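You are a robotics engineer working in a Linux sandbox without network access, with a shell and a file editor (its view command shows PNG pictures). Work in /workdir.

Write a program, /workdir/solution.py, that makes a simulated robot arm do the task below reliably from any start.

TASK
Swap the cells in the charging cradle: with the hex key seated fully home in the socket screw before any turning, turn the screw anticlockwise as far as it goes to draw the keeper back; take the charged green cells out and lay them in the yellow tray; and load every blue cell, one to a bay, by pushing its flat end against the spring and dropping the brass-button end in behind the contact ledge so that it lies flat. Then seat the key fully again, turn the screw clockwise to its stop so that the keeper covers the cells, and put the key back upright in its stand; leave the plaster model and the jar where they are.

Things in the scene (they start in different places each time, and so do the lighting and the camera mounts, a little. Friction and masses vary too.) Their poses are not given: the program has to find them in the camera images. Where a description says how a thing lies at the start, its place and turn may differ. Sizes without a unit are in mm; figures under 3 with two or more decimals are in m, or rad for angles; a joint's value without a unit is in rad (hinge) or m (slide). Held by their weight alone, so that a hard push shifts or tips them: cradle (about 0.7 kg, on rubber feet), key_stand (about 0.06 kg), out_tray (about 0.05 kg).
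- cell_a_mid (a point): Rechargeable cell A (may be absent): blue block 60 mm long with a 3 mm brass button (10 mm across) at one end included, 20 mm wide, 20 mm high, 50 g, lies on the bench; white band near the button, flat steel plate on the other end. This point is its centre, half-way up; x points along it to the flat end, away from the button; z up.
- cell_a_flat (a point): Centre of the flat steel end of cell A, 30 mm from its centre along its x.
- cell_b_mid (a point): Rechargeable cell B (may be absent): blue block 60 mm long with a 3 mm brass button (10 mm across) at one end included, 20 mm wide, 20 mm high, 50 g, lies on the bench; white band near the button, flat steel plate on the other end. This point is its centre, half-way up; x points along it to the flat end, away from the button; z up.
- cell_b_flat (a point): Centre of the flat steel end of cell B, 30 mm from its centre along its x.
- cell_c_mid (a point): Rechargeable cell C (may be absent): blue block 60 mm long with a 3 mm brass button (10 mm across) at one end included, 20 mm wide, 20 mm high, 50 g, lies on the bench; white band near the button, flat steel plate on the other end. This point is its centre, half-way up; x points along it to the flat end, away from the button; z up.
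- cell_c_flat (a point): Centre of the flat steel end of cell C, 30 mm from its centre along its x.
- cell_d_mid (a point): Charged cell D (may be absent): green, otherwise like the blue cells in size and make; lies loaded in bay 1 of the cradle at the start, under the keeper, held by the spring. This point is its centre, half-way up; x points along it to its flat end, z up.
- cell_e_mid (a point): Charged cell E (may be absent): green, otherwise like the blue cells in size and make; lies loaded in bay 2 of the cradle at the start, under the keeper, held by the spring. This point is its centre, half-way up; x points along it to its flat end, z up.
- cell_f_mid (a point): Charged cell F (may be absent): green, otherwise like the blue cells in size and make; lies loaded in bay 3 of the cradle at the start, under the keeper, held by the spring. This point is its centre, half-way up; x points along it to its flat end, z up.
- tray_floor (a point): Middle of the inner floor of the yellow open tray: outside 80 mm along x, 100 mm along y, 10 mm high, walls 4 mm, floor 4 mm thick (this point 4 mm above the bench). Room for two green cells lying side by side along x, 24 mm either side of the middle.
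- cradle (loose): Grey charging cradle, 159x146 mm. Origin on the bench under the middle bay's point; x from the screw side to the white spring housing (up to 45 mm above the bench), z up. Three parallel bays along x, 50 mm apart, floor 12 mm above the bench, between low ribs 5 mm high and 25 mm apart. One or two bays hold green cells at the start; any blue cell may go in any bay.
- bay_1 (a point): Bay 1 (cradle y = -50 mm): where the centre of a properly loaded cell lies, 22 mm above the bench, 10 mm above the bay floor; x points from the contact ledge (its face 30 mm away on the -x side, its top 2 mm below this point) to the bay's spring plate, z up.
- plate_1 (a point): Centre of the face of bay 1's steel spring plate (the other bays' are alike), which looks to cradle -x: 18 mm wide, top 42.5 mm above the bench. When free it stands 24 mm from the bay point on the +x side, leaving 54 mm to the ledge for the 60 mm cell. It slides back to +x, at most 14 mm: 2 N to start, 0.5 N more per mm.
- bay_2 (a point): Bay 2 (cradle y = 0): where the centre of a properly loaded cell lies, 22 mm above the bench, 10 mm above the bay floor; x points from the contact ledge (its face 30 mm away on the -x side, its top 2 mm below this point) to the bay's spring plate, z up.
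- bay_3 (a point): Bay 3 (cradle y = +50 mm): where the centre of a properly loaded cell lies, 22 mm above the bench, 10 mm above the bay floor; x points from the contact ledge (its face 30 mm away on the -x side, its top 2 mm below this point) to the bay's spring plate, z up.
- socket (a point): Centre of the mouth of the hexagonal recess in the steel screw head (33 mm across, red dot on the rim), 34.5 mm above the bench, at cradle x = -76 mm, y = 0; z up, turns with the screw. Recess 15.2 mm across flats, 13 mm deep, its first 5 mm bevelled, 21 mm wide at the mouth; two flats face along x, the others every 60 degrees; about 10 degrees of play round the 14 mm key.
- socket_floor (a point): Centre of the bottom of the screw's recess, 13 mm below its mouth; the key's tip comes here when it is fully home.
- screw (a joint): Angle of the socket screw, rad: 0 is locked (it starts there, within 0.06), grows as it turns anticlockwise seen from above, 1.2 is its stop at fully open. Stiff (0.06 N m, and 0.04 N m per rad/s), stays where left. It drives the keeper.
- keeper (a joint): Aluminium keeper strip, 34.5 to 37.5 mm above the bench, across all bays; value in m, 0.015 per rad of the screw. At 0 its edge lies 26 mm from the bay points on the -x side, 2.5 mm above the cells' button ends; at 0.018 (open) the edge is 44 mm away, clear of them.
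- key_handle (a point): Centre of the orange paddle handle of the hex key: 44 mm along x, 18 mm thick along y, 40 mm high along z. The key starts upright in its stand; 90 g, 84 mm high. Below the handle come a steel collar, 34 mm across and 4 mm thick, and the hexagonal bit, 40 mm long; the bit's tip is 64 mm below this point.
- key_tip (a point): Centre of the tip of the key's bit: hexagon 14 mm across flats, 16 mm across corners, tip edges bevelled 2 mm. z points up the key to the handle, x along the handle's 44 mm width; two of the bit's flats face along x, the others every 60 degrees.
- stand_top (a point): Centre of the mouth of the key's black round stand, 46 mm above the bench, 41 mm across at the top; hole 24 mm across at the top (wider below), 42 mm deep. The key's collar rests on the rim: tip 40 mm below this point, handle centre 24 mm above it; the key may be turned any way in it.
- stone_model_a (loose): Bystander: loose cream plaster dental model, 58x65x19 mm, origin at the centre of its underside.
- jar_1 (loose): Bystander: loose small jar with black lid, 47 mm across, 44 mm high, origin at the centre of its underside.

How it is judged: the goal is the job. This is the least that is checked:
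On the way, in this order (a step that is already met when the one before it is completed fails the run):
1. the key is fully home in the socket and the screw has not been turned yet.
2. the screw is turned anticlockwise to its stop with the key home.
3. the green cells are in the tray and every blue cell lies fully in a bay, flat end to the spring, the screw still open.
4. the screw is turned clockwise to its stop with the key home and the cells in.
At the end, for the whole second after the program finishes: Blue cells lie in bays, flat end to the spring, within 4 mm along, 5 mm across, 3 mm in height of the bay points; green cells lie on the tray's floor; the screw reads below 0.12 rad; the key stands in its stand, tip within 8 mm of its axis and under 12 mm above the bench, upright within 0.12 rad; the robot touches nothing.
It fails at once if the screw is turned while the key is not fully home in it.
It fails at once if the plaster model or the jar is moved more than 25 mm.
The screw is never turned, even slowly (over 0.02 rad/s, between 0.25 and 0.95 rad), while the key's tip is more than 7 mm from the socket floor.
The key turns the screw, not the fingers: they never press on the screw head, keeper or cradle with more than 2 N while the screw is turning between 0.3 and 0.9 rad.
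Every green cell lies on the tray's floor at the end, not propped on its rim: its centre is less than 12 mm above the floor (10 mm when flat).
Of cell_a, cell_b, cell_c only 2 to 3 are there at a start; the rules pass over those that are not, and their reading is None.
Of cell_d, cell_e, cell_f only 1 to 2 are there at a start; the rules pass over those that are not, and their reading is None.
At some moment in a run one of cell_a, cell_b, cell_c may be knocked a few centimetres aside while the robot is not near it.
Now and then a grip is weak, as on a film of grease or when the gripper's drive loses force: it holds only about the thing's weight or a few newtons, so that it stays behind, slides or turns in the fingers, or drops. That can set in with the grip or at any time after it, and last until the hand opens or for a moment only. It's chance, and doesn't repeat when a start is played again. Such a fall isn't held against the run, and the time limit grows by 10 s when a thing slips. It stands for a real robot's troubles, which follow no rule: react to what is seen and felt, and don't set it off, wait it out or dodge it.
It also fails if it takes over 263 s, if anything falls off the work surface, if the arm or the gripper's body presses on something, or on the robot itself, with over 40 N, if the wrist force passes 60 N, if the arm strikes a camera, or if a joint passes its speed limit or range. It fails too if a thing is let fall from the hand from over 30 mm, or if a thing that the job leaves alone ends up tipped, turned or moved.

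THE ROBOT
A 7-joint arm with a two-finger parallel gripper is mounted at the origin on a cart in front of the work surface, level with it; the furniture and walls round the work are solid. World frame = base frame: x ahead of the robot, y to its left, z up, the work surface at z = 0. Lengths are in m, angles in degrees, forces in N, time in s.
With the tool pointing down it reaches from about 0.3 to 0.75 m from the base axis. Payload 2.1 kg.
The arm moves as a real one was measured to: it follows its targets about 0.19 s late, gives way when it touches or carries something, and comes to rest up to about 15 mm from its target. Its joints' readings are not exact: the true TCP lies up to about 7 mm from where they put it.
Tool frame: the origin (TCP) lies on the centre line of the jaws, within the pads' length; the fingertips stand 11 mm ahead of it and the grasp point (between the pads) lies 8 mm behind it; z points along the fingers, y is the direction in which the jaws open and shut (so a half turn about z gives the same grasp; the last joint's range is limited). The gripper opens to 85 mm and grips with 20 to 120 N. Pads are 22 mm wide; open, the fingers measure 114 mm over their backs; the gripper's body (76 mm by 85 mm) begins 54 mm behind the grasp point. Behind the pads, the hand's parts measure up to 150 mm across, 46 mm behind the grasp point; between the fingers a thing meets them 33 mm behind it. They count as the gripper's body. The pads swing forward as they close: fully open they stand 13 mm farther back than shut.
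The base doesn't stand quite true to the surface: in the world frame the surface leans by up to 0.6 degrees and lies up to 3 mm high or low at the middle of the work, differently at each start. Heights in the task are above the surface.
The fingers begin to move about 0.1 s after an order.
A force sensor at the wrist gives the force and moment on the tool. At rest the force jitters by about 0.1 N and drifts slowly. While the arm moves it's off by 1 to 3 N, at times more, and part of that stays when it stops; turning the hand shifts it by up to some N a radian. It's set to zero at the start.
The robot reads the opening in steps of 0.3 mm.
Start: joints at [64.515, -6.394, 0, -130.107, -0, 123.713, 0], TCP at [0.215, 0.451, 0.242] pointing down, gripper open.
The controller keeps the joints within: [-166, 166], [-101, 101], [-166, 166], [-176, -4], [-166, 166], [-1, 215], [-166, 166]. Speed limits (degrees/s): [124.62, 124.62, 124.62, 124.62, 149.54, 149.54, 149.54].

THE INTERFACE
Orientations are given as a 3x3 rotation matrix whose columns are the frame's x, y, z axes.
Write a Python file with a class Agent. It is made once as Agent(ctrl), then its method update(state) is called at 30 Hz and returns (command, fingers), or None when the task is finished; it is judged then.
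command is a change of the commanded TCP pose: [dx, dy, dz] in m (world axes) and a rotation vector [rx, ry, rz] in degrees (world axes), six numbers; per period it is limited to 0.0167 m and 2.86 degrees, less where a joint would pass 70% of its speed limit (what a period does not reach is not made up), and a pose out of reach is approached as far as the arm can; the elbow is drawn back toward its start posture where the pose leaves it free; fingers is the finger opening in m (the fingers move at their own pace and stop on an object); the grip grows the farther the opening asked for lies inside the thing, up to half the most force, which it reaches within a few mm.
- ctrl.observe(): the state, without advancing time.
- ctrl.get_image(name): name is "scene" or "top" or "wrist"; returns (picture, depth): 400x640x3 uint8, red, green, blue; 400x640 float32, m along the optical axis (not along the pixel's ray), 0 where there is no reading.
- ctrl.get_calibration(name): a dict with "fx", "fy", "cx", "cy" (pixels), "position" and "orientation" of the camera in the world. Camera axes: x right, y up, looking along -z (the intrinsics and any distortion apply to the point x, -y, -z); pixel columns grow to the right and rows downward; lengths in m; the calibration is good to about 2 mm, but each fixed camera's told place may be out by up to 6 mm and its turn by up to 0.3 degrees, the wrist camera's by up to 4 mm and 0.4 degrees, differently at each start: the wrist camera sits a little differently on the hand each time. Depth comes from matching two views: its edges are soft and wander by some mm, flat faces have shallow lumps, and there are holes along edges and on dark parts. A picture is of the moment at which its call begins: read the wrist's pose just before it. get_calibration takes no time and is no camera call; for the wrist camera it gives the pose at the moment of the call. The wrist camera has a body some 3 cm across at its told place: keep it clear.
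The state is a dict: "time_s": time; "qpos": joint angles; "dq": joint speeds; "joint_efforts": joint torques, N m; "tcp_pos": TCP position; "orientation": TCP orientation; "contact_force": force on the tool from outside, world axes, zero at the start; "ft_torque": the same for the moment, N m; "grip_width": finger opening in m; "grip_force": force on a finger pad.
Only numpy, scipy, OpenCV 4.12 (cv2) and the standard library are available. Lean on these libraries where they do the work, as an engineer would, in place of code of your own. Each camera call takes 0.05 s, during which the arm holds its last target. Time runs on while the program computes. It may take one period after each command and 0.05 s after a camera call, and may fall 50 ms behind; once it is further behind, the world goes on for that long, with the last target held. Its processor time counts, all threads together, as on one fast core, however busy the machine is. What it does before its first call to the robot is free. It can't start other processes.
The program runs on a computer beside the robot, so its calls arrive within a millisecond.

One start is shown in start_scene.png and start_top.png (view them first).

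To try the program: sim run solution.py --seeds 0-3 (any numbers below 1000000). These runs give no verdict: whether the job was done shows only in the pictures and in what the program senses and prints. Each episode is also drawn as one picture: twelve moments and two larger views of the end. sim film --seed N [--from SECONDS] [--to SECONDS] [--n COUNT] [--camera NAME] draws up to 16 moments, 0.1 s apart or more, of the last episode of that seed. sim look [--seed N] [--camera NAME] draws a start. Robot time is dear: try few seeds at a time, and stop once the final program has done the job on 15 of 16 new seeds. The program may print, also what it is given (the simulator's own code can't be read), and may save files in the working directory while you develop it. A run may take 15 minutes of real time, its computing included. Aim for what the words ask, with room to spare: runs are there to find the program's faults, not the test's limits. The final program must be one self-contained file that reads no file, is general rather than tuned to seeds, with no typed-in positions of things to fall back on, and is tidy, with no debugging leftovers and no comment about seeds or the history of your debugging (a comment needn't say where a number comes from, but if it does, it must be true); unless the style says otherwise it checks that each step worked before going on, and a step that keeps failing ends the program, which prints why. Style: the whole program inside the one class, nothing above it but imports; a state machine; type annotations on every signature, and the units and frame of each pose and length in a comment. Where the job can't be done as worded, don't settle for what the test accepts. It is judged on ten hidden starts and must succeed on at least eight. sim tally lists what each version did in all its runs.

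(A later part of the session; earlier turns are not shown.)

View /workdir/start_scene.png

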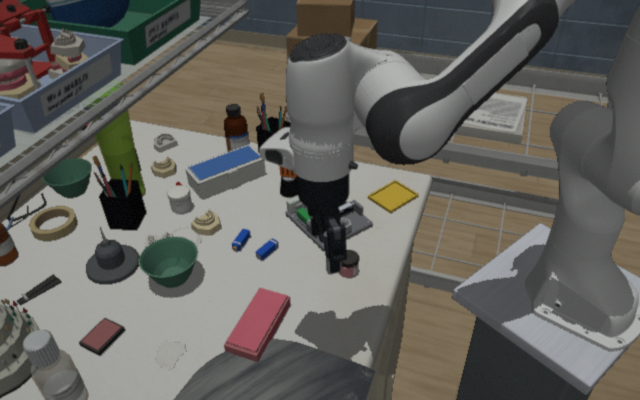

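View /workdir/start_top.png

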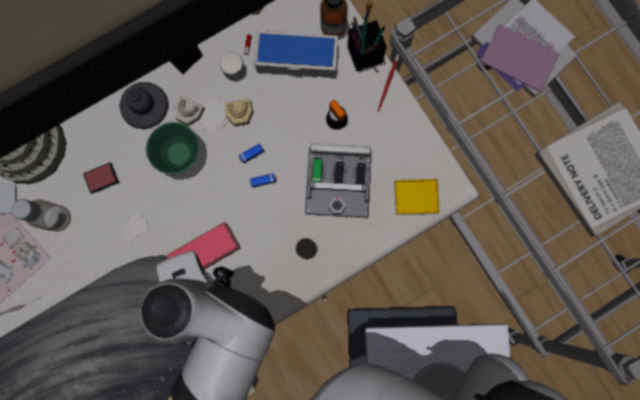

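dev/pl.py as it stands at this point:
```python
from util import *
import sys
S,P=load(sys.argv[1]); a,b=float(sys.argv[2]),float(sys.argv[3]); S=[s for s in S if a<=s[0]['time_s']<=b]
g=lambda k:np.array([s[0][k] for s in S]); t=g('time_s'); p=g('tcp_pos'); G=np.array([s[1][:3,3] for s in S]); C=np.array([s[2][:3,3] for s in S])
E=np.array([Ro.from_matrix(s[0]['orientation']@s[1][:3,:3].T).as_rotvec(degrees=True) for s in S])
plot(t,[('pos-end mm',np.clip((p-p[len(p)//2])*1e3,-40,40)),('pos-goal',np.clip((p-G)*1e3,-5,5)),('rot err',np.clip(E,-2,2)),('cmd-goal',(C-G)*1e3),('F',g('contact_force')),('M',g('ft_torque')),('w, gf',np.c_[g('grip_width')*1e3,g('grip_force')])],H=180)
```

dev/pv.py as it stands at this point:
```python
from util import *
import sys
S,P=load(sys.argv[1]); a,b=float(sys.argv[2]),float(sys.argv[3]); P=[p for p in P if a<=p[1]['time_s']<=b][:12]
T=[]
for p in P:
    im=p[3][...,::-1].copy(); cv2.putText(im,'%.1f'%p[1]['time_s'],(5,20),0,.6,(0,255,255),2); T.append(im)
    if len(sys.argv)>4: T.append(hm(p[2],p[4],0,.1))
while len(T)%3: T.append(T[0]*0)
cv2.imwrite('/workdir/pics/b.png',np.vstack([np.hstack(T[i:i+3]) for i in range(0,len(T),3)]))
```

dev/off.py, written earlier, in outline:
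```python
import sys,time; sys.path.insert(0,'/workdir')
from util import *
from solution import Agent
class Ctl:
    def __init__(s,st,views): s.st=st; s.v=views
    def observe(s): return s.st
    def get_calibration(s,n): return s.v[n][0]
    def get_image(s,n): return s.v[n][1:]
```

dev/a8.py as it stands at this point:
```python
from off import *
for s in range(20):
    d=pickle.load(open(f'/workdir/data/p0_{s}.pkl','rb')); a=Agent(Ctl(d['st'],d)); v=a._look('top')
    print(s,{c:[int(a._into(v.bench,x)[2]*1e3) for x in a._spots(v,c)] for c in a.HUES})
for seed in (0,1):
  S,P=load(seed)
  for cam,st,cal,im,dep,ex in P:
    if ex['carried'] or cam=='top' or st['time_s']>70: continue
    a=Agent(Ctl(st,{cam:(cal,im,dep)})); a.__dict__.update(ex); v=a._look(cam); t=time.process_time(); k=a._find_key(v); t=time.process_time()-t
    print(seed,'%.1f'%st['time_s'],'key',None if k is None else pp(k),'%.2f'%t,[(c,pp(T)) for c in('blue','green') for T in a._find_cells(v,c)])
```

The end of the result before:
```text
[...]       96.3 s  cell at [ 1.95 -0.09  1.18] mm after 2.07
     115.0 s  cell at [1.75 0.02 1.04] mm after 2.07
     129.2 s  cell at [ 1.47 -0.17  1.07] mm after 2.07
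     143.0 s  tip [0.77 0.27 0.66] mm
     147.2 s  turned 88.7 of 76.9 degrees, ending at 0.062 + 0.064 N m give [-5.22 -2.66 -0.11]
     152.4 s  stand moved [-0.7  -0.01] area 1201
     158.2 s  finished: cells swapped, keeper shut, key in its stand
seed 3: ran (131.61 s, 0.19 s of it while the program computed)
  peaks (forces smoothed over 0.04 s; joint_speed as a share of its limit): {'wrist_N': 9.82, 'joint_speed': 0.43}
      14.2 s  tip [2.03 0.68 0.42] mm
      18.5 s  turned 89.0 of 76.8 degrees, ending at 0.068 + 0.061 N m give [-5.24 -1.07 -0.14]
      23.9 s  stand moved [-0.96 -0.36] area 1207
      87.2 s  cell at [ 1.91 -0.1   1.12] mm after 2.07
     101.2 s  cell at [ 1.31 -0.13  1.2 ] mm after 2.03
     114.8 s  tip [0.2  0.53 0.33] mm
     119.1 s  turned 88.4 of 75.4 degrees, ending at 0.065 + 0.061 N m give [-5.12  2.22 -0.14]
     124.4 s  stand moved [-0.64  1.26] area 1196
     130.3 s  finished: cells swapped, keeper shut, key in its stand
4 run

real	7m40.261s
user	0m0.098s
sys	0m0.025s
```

```bash
cd /workdir/dev; grep -E '^seed|screw \[' ../out.txt | awk '{print}' | sed -n '1,200p' | grep -E 'seed|cradle' | cut -c1-90 | head -70; sed -n '/^seed 1:/,/^seed 2:/p' ../out.txt | sed -n '25,42p';  python3 pl.py 1 34 47; python3 pv.py 1 34 52; ls ../pics | tail -5
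```

View /workdir/pics/b.png

View /workdir/pics/a.png

```text
seed 0: ran (148.14 s, 0.16 s of it while the program computed)
       3.9 s  cradle [501.69 191.28   4.46] -11.77 screw [0.04 0.03]
      11.9 s  cradle [500.62 191.74   5.09] -11.47 screw [0.03 0.04]
      22.1 s  cradle [500.54 191.19   5.04] -11.71 screw [1.17 1.16]
      34.3 s  cradle [500.61 191.54   4.33] -11.71 screw [1.19 1.16]
      47.1 s  cradle [500.02 191.55   4.32] -11.66 screw [1.18 1.17]
      67.7 s  cradle [500.5  190.94   4.36] -12.02 screw [1.18 1.16]
      68.1 s  cradle [500.63 191.45   4.41] -11.82 screw [1.17 1.15]
      83.8 s  cradle [500.45 191.28   4.37] -11.77 screw [1.16 1.15]
     103.1 s  cradle [501.33 191.77   4.36] -11.28 screw [1.16 1.14]
     103.5 s  cradle [501.23 191.44   4.38] -11.27 screw [1.16 1.15]
     119.5 s  cradle [501.72 191.75   4.38] -11.35 screw [1.15 1.12]
     119.9 s  cradle [501.91 191.36   4.41] -11.76 screw [1.17 1.14]
     128.0 s  cradle [501.85 191.13   5.09] -11.66 screw [1.18 1.14]
     138.5 s  cradle [501.82 190.7    5.04] -12.08 screw [0.03 0.03]
seed 1: ran (69.38 s, 0.25 s of it while the program computed)
       3.5 s  cradle [511.37 307.63   1.22] 9.43 screw [0.02 0.04]
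      11.6 s  cradle [510.27 308.38   1.99] 9.47 screw [0.01 0.02]
      21.8 s  cradle [510.21 308.37   2.03] 9.64 screw [1.18 1.15]
      34.2 s  cradle [509.79 308.66   1.31] 9.83 screw [1.17 1.15]
      49.7 s  cradle [509.14 308.83   1.24] 9.47 screw [1.18 1.15]
      53.8 s  cradle [508.96 308.63   1.28] 9.36 screw [1.17 1.14]
      57.8 s  cradle [509.04 308.49   1.28] 9.27 screw [1.18 1.16]
      62.0 s  cradle [509.14 308.63   1.25] 9.25 screw [1.18 1.15]
      66.0 s  cradle [509.1  308.73   1.28] 9.44 screw [1.18 1.15]
seed 2: ran (159.6 s, 0.37 s of it while the program computed)
       3.9 s  cradle [498.35 179.62   0.53] -10.54 screw [0.04 0.13]
      22.3 s  cradle [498.79 181.11   1.2 ] -10.21 screw [0.09 0.03]
      33.8 s  cradle [498.24 181.03   1.17] -10.34 screw [1.12 1.08]
      42.0 s  cradle [498.56 181.13   1.19] -9.97 screw [1.23 1.18]
      52.9 s  cradle [498.46 180.46   0.57] -10.26 screw [1.22 1.21]
      65.8 s  cradle [497.49 180.61   0.53] -10.32 screw [1.19 1.18]
      75.2 s  cradle [497.66 180.94   0.62] -10.20 screw [1.19 1.18]
      98.6 s  cradle [498.63 180.89   0.56] -10.21 screw [1.2  1.19]
      98.9 s  cradle [498.63 180.67   0.64] -10.41 screw [1.21 1.19]
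     117.4 s  cradle [499.52 180.57   0.62] -10.07 screw [1.21 1.19]
     117.8 s  cradle [499.55 180.5    0.61] -10.16 screw [1.22 1.19]
     131.6 s  cradle [499.72 180.37   0.57] -10.30 screw [1.2  1.18]
     131.9 s  cradle [500.17 180.94   0.65] -9.92 screw [1.22 1.19]
     139.6 s  cradle [499.74 180.4    1.16] -10.46 screw [1.18 1.16]
     150.7 s  cradle [499.72 180.9    1.18] -10.14 screw [0.03 0.03]
seed 3: ran (131.61 s, 0.19 s of it while the program computed)
       4.0 s  cradle [564.29 246.63   0.62] 1.13 screw [0.02 0.06]
      11.9 s  cradle [563.05 246.52   1.24] 1.17 screw [0.01 0.06]
      22.2 s  cradle [563.46 245.85   1.2 ] 0.85 screw [1.17 1.12]
      34.1 s  cradle [563.51 246.66   0.54] 0.94 screw [1.17 1.16]
      48.8 s  cradle [563.01 246.6    0.51] 0.65 screw [1.17 1.16]
      63.6 s  cradle [562.23 246.98   0.5 ] 1.01 screw [1.17 1.15]
      89.4 s  cradle [563.23 246.76   0.57] 0.90 screw [1.18 1.15]
      89.7 s  cradle [563.24 247.15   0.61] 1.08 screw [1.17 1.15]
     103.5 s  cradle [564.04 246.79   0.53] 1.09 screw [1.18 1.16]
     103.9 s  cradle [564.46 247.05   0.58] 1.18 screw [1.19 1.18]
     111.6 s  cradle [563.92 246.9    1.25] 1.52 screw [1.17 1.11]
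     122.7 s  cradle [563.64 247.28   1.18] 1.62 screw [0.05 0.07]
seed 0 drawn, picture: /workdir/pics/film_32_0.png
seed 1 drawn, picture: /workdir/pics/film_32_1.png
seed 2 drawn, picture: /workdir/pics/film_32_2.png
seed 3 drawn, picture: /workdir/pics/film_32_3.png
      21.8 s  stow_key
      23.7 s  hold [ 0.   -0.18 -0.05] n 298 grip 58
      23.7 s  stand moved [-1.38 -0.57] area 1211
      24.3 s  hold [0.   0.19 0.1 ] n 297 grip 58
      27.6 s  hold [ 0.05  0.03 -0.39] n 281 grip 59
      29.9 s  choose_cell
      34.2 s  cradle [509.79 308.66   1.31] 9.83 screw [1.17 1.15]
      34.2 s  pick_cell
      37.6 s  hold [-1.73 -0.19 -0.11] n 298 grip 59
      39.9 s  hold [ 0.28 -0.02 -0.3 ] n 297 grip 59
      39.9 s  lay_in_tray
      42.3 s  hold [ 2.26  0.07 -0.04] n 288 grip 59
      42.3 s  the held thing has moved in the fingers
      46.4 s  lay_in_tray failed: the cell does not lie on the tray's floor
      46.4 s  recover
      47.6 s  choose_cell
      49.7 s  cradle [509.14 308.83   1.24] 9.47 screw [1.18 1.15]
      49.8 s  pick_cell
look_1.png
look_2.png
look_3.png
look_4.png
look_5.png
```

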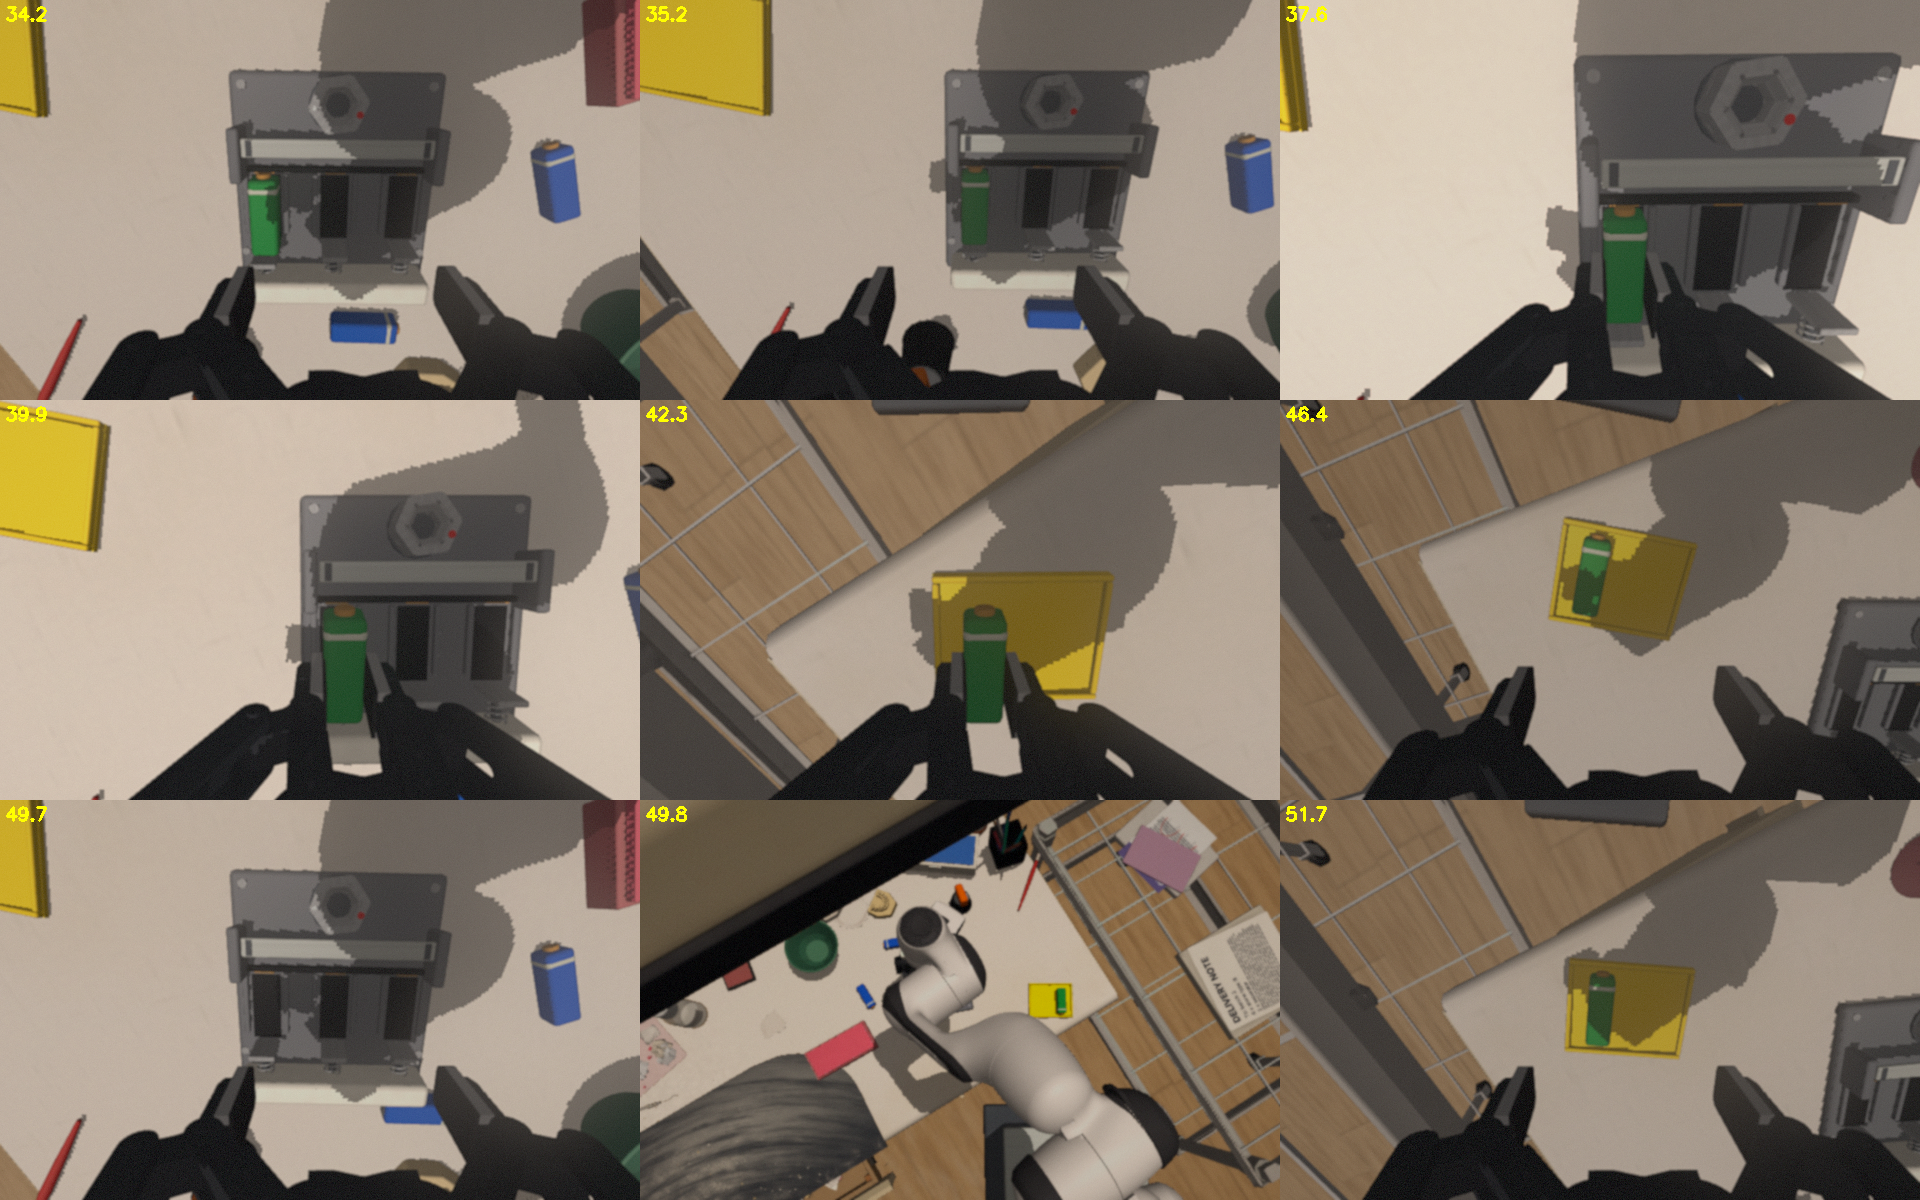

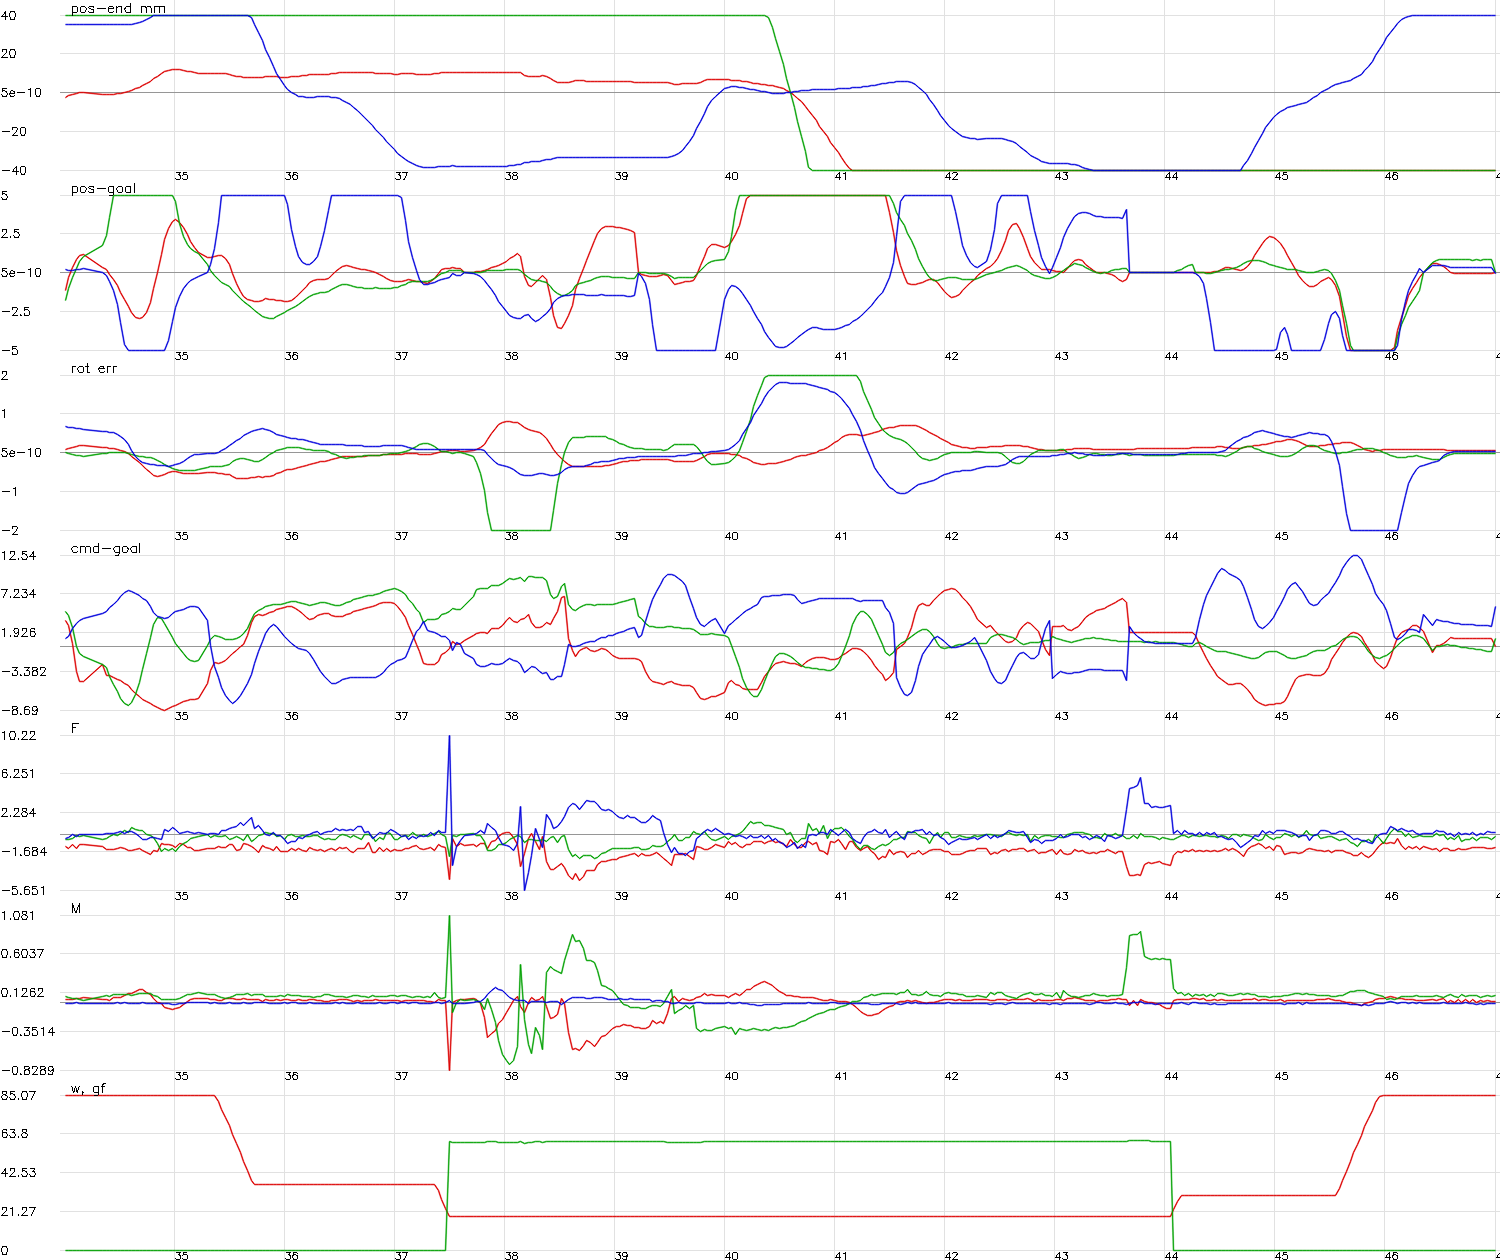

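```bash
cd /workdir/dev; cat > a9.py <<'E'
from off import *
rows=[]
for seed,(a,b) in((0,(14,20.5)),(2,(25.6,32.3)),(2,(36.8,41)),(0,(130.5,137))):
    S,_=load(seed,False); T=[s[0] for s in S if a<s[0]['time_s']<b]; t=np.array([s['time_s'] for s in T])
    y=np.degrees(np.unwrap([np.arctan2(s['orientation'][1,0],s['orientation'][0,0]) for s in T])); y-=y[0]
    M=np.array([s['ft_torque'] for s in T]); z=np.array([s['tcp_pos'][2] for s in T])
    plot(t,[('yaw, dz',np.c_[y,(z-z[0])*1e3]),('Mz',M[:,2]),('Mxy',M[:,:2])],W=900,H=230); rows.append(cv2.imread('/workdir/pics/a.png'))
cv2.imwrite('/workdir/pics/a.png',np.vstack([np.hstack(rows[:2]),np.hstack(rows[2:])]))
S,P=load(1); tl=[]
for cam,st,cal,im,dep,ex in P:
    if cam=='wrist' and 42<st['time_s']<52 and abs(st['time_s']-49.7)>.5:
        a=Agent(Ctl(st,{cam:(cal,im,dep)})); a.__dict__.update(ex); v=a._look(cam); m=a._coloured(v,'green'); yy,xx=np.nonzero(m); c=int(np.median(yy)),int(np.median(xx))
        sl=np.s_[c[0]-70:c[0]+70,c[1]-45:c[1]+45]; h=v.hsv[sl]
        f=lambda x:cv2.resize(x if x.ndim==3 else cv2.applyColorMap(np.clip(x,0,255).astype(np.uint8),cv2.COLORMAP_TURBO),None,fx=3,fy=3,interpolation=0)
        tl.append(np.hstack([f(im[sl][...,::-1]),f(m[sl]*255),f(h[...,0]*3.),f(h[...,1]),f(h[...,1]*1.*h[...,2]/255*4)]))
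        print(st['time_s'],[(pp(T),a._into(a.tray,T[:3,3])*1e3,a._is_laid(T)) for T in a._find_cells(v,'green')],len(a._blobs(v,'green')))
cv2.imwrite('/workdir/pics/b.png',np.vstack(tl))
E
python3 a9.py
```

View /workdir/pics/a.png

View /workdir/pics/b.png

```text
42.3 [('[442.7  19.6  37.8] yaw -2.2 tilt 0.5', array([  1.754 , -22.8507,  36.3389]), False)] 1
46.35 [] 0
51.7 [] 0
```

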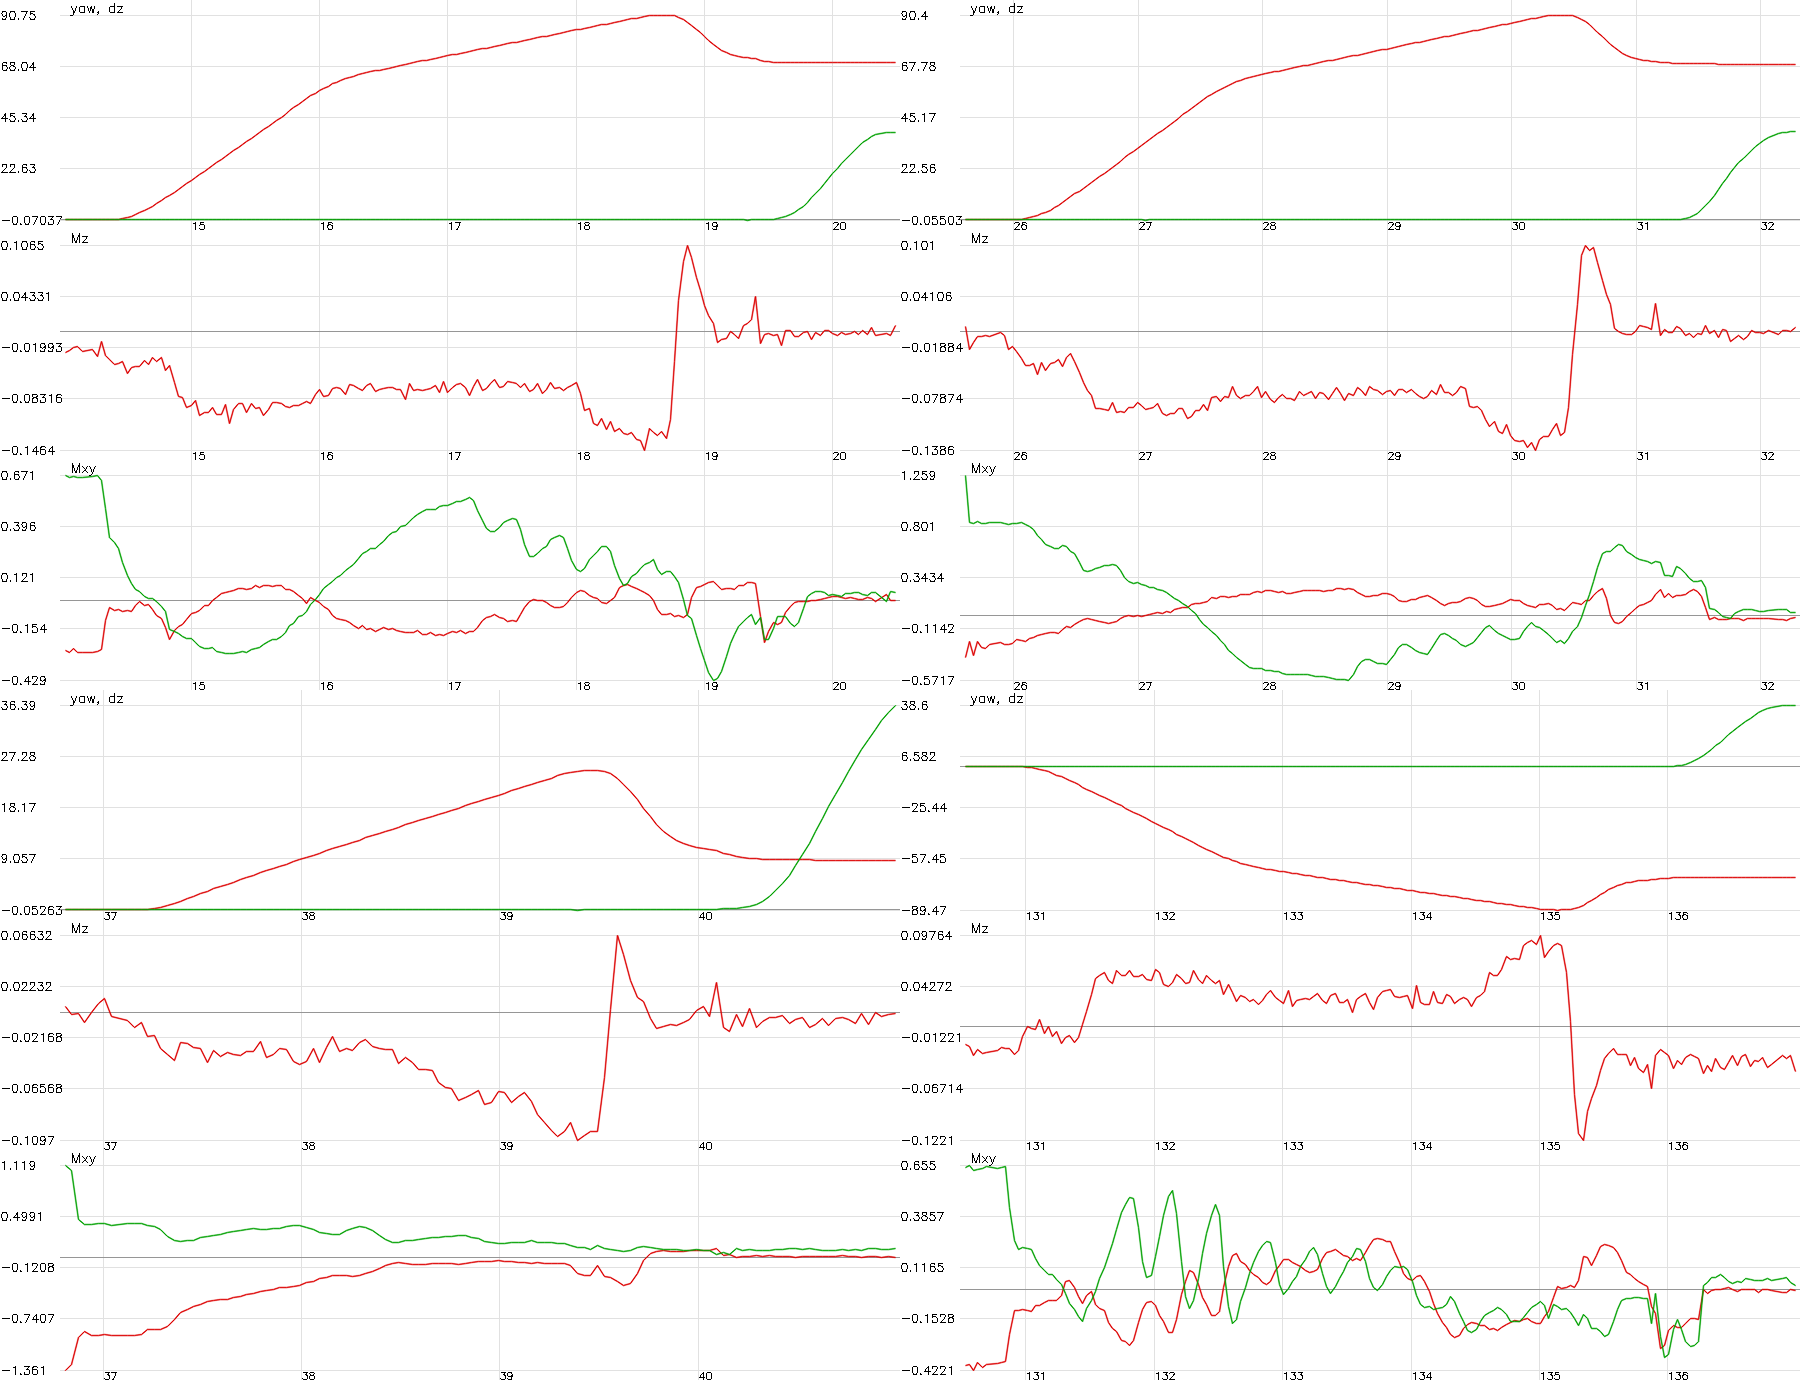

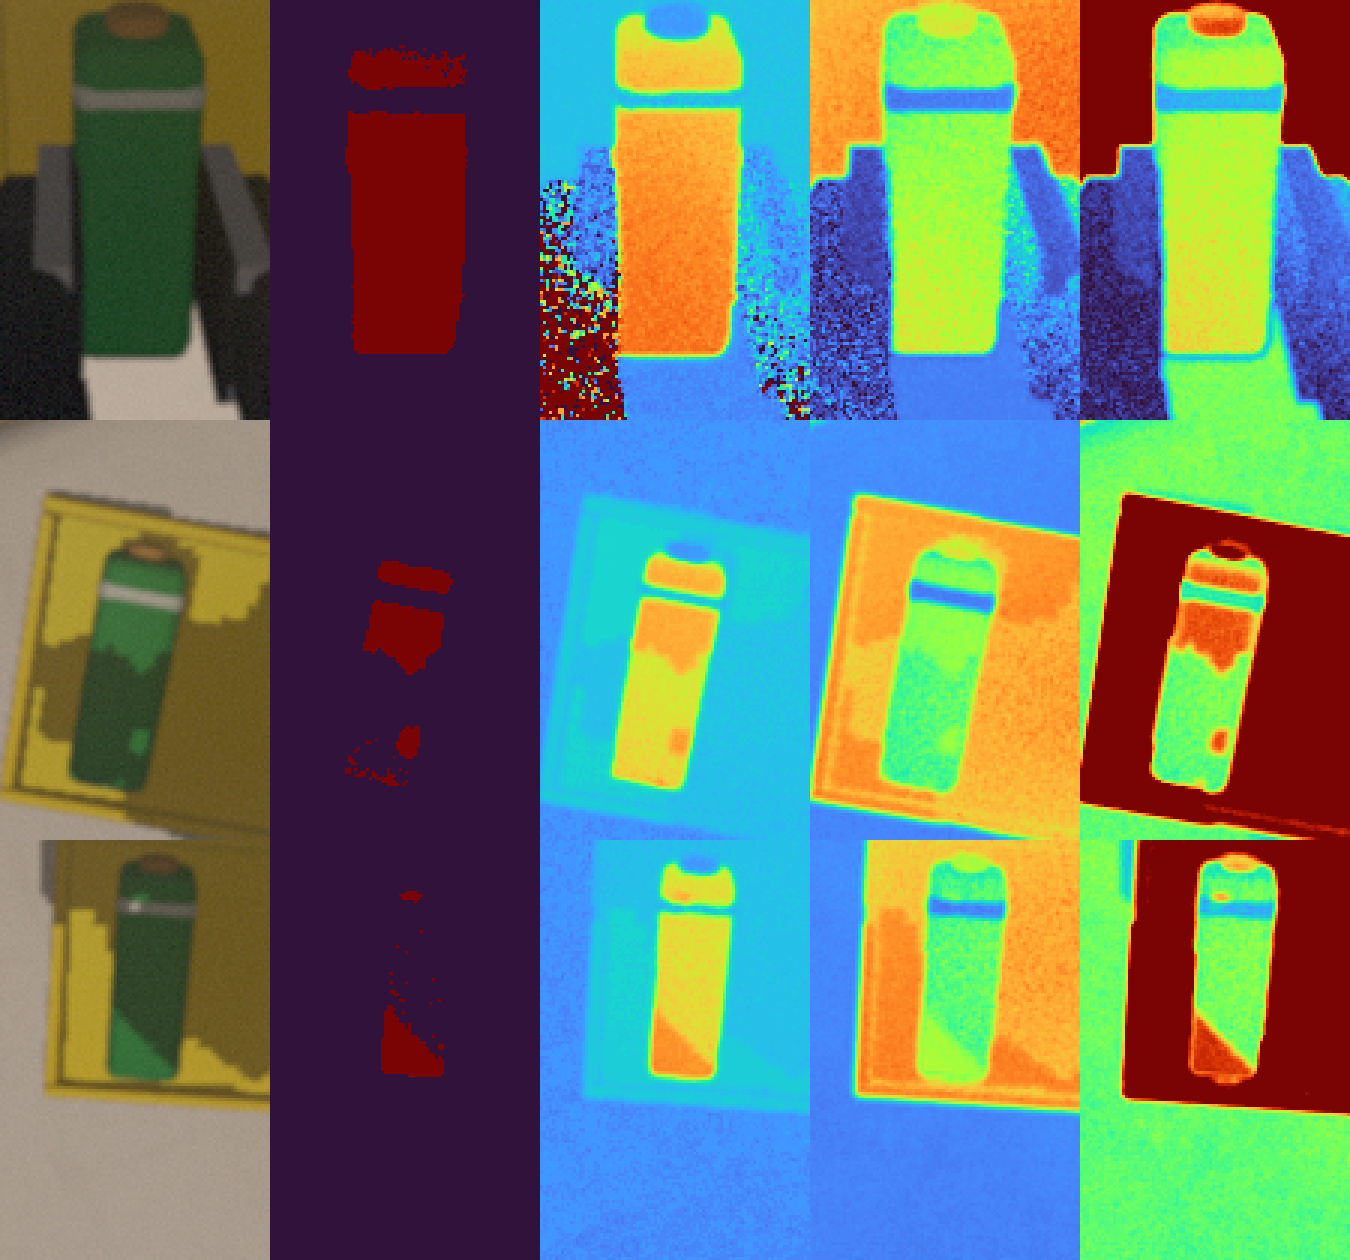

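```bash
cd /workdir/dev; cat > a10.py <<'E'
from off import *
R=[]
for s in range(20):
    d=pickle.load(open(f'/workdir/data/p0_{s}.pkl','rb')); a=Agent(Ctl(d['st'],d)); r=[]
    for c in('top','wrist'):
        v=a._look(c); b=np.median(d[c][1][abs(v.height)<.003],0); r+=list(b/b[1])
    R.append(r)
print(np.mean(R,0),np.std(R,0))
tl=[]
for seed in range(4):
  S,P=load(seed); row=[]
  for cam,st,cal,im,dep,ex in P:
    if cam!='wrist' or len(row)>=7: continue
    a=Agent(Ctl(st,{cam:(cal,im,dep)})); a.__dict__.update(ex); loc=a._into(a.cradle,st['tcp_pos'])
    if not(-.055<loc[0]<.02 and abs(loc[1])<.06 and loc[2]>.06): continue
    v=a._look(cam); C=a._on_socket(v,a.cradle); X,Y=np.meshgrid(np.linspace(-.052,-.1,240),np.linspace(.024,-.024,240),indexing='ij')
    uv=a._project(v,a._out_of(C,np.c_[X.ravel(),Y.ravel(),X.ravel()*0+.0345])).reshape(240,240,2).astype(np.float32)
    I=cv2.remap(im[...,::-1],uv[...,0],uv[...,1],cv2.INTER_CUBIC); I=np.clip(I*1.6,0,255).astype(np.uint8); H=cv2.remap(v.height,uv[...,0],uv[...,1],0)
    Hc=cv2.applyColorMap(np.clip(np.nan_to_num(H-.012)/.026*255,0,255).astype(np.uint8),cv2.COLORMAP_TURBO); Hc[np.isnan(H)]=0
    for J in(I,Hc): cv2.circle(J,(120,120),83,(0,255,0)); cv2.circle(J,(120,120),53,(0,255,0))
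    cv2.putText(I,'%d %.0f'%(seed,st['time_s']),(2,14),0,.5,(0,255,255)); row.append(np.vstack([I,Hc]))
  tl.append(np.hstack((row+[row[0]*0]*7)[:7]))
cv2.imwrite('/workdir/pics/b.png',np.vstack(tl))
E
python3 a10.py
```

View /workdir/pics/b.png

```text
[1.033  1.     0.9948 1.0307 1.     0.9655] [0.0388 0.     0.0654 0.0348 0.     0.0416]
```

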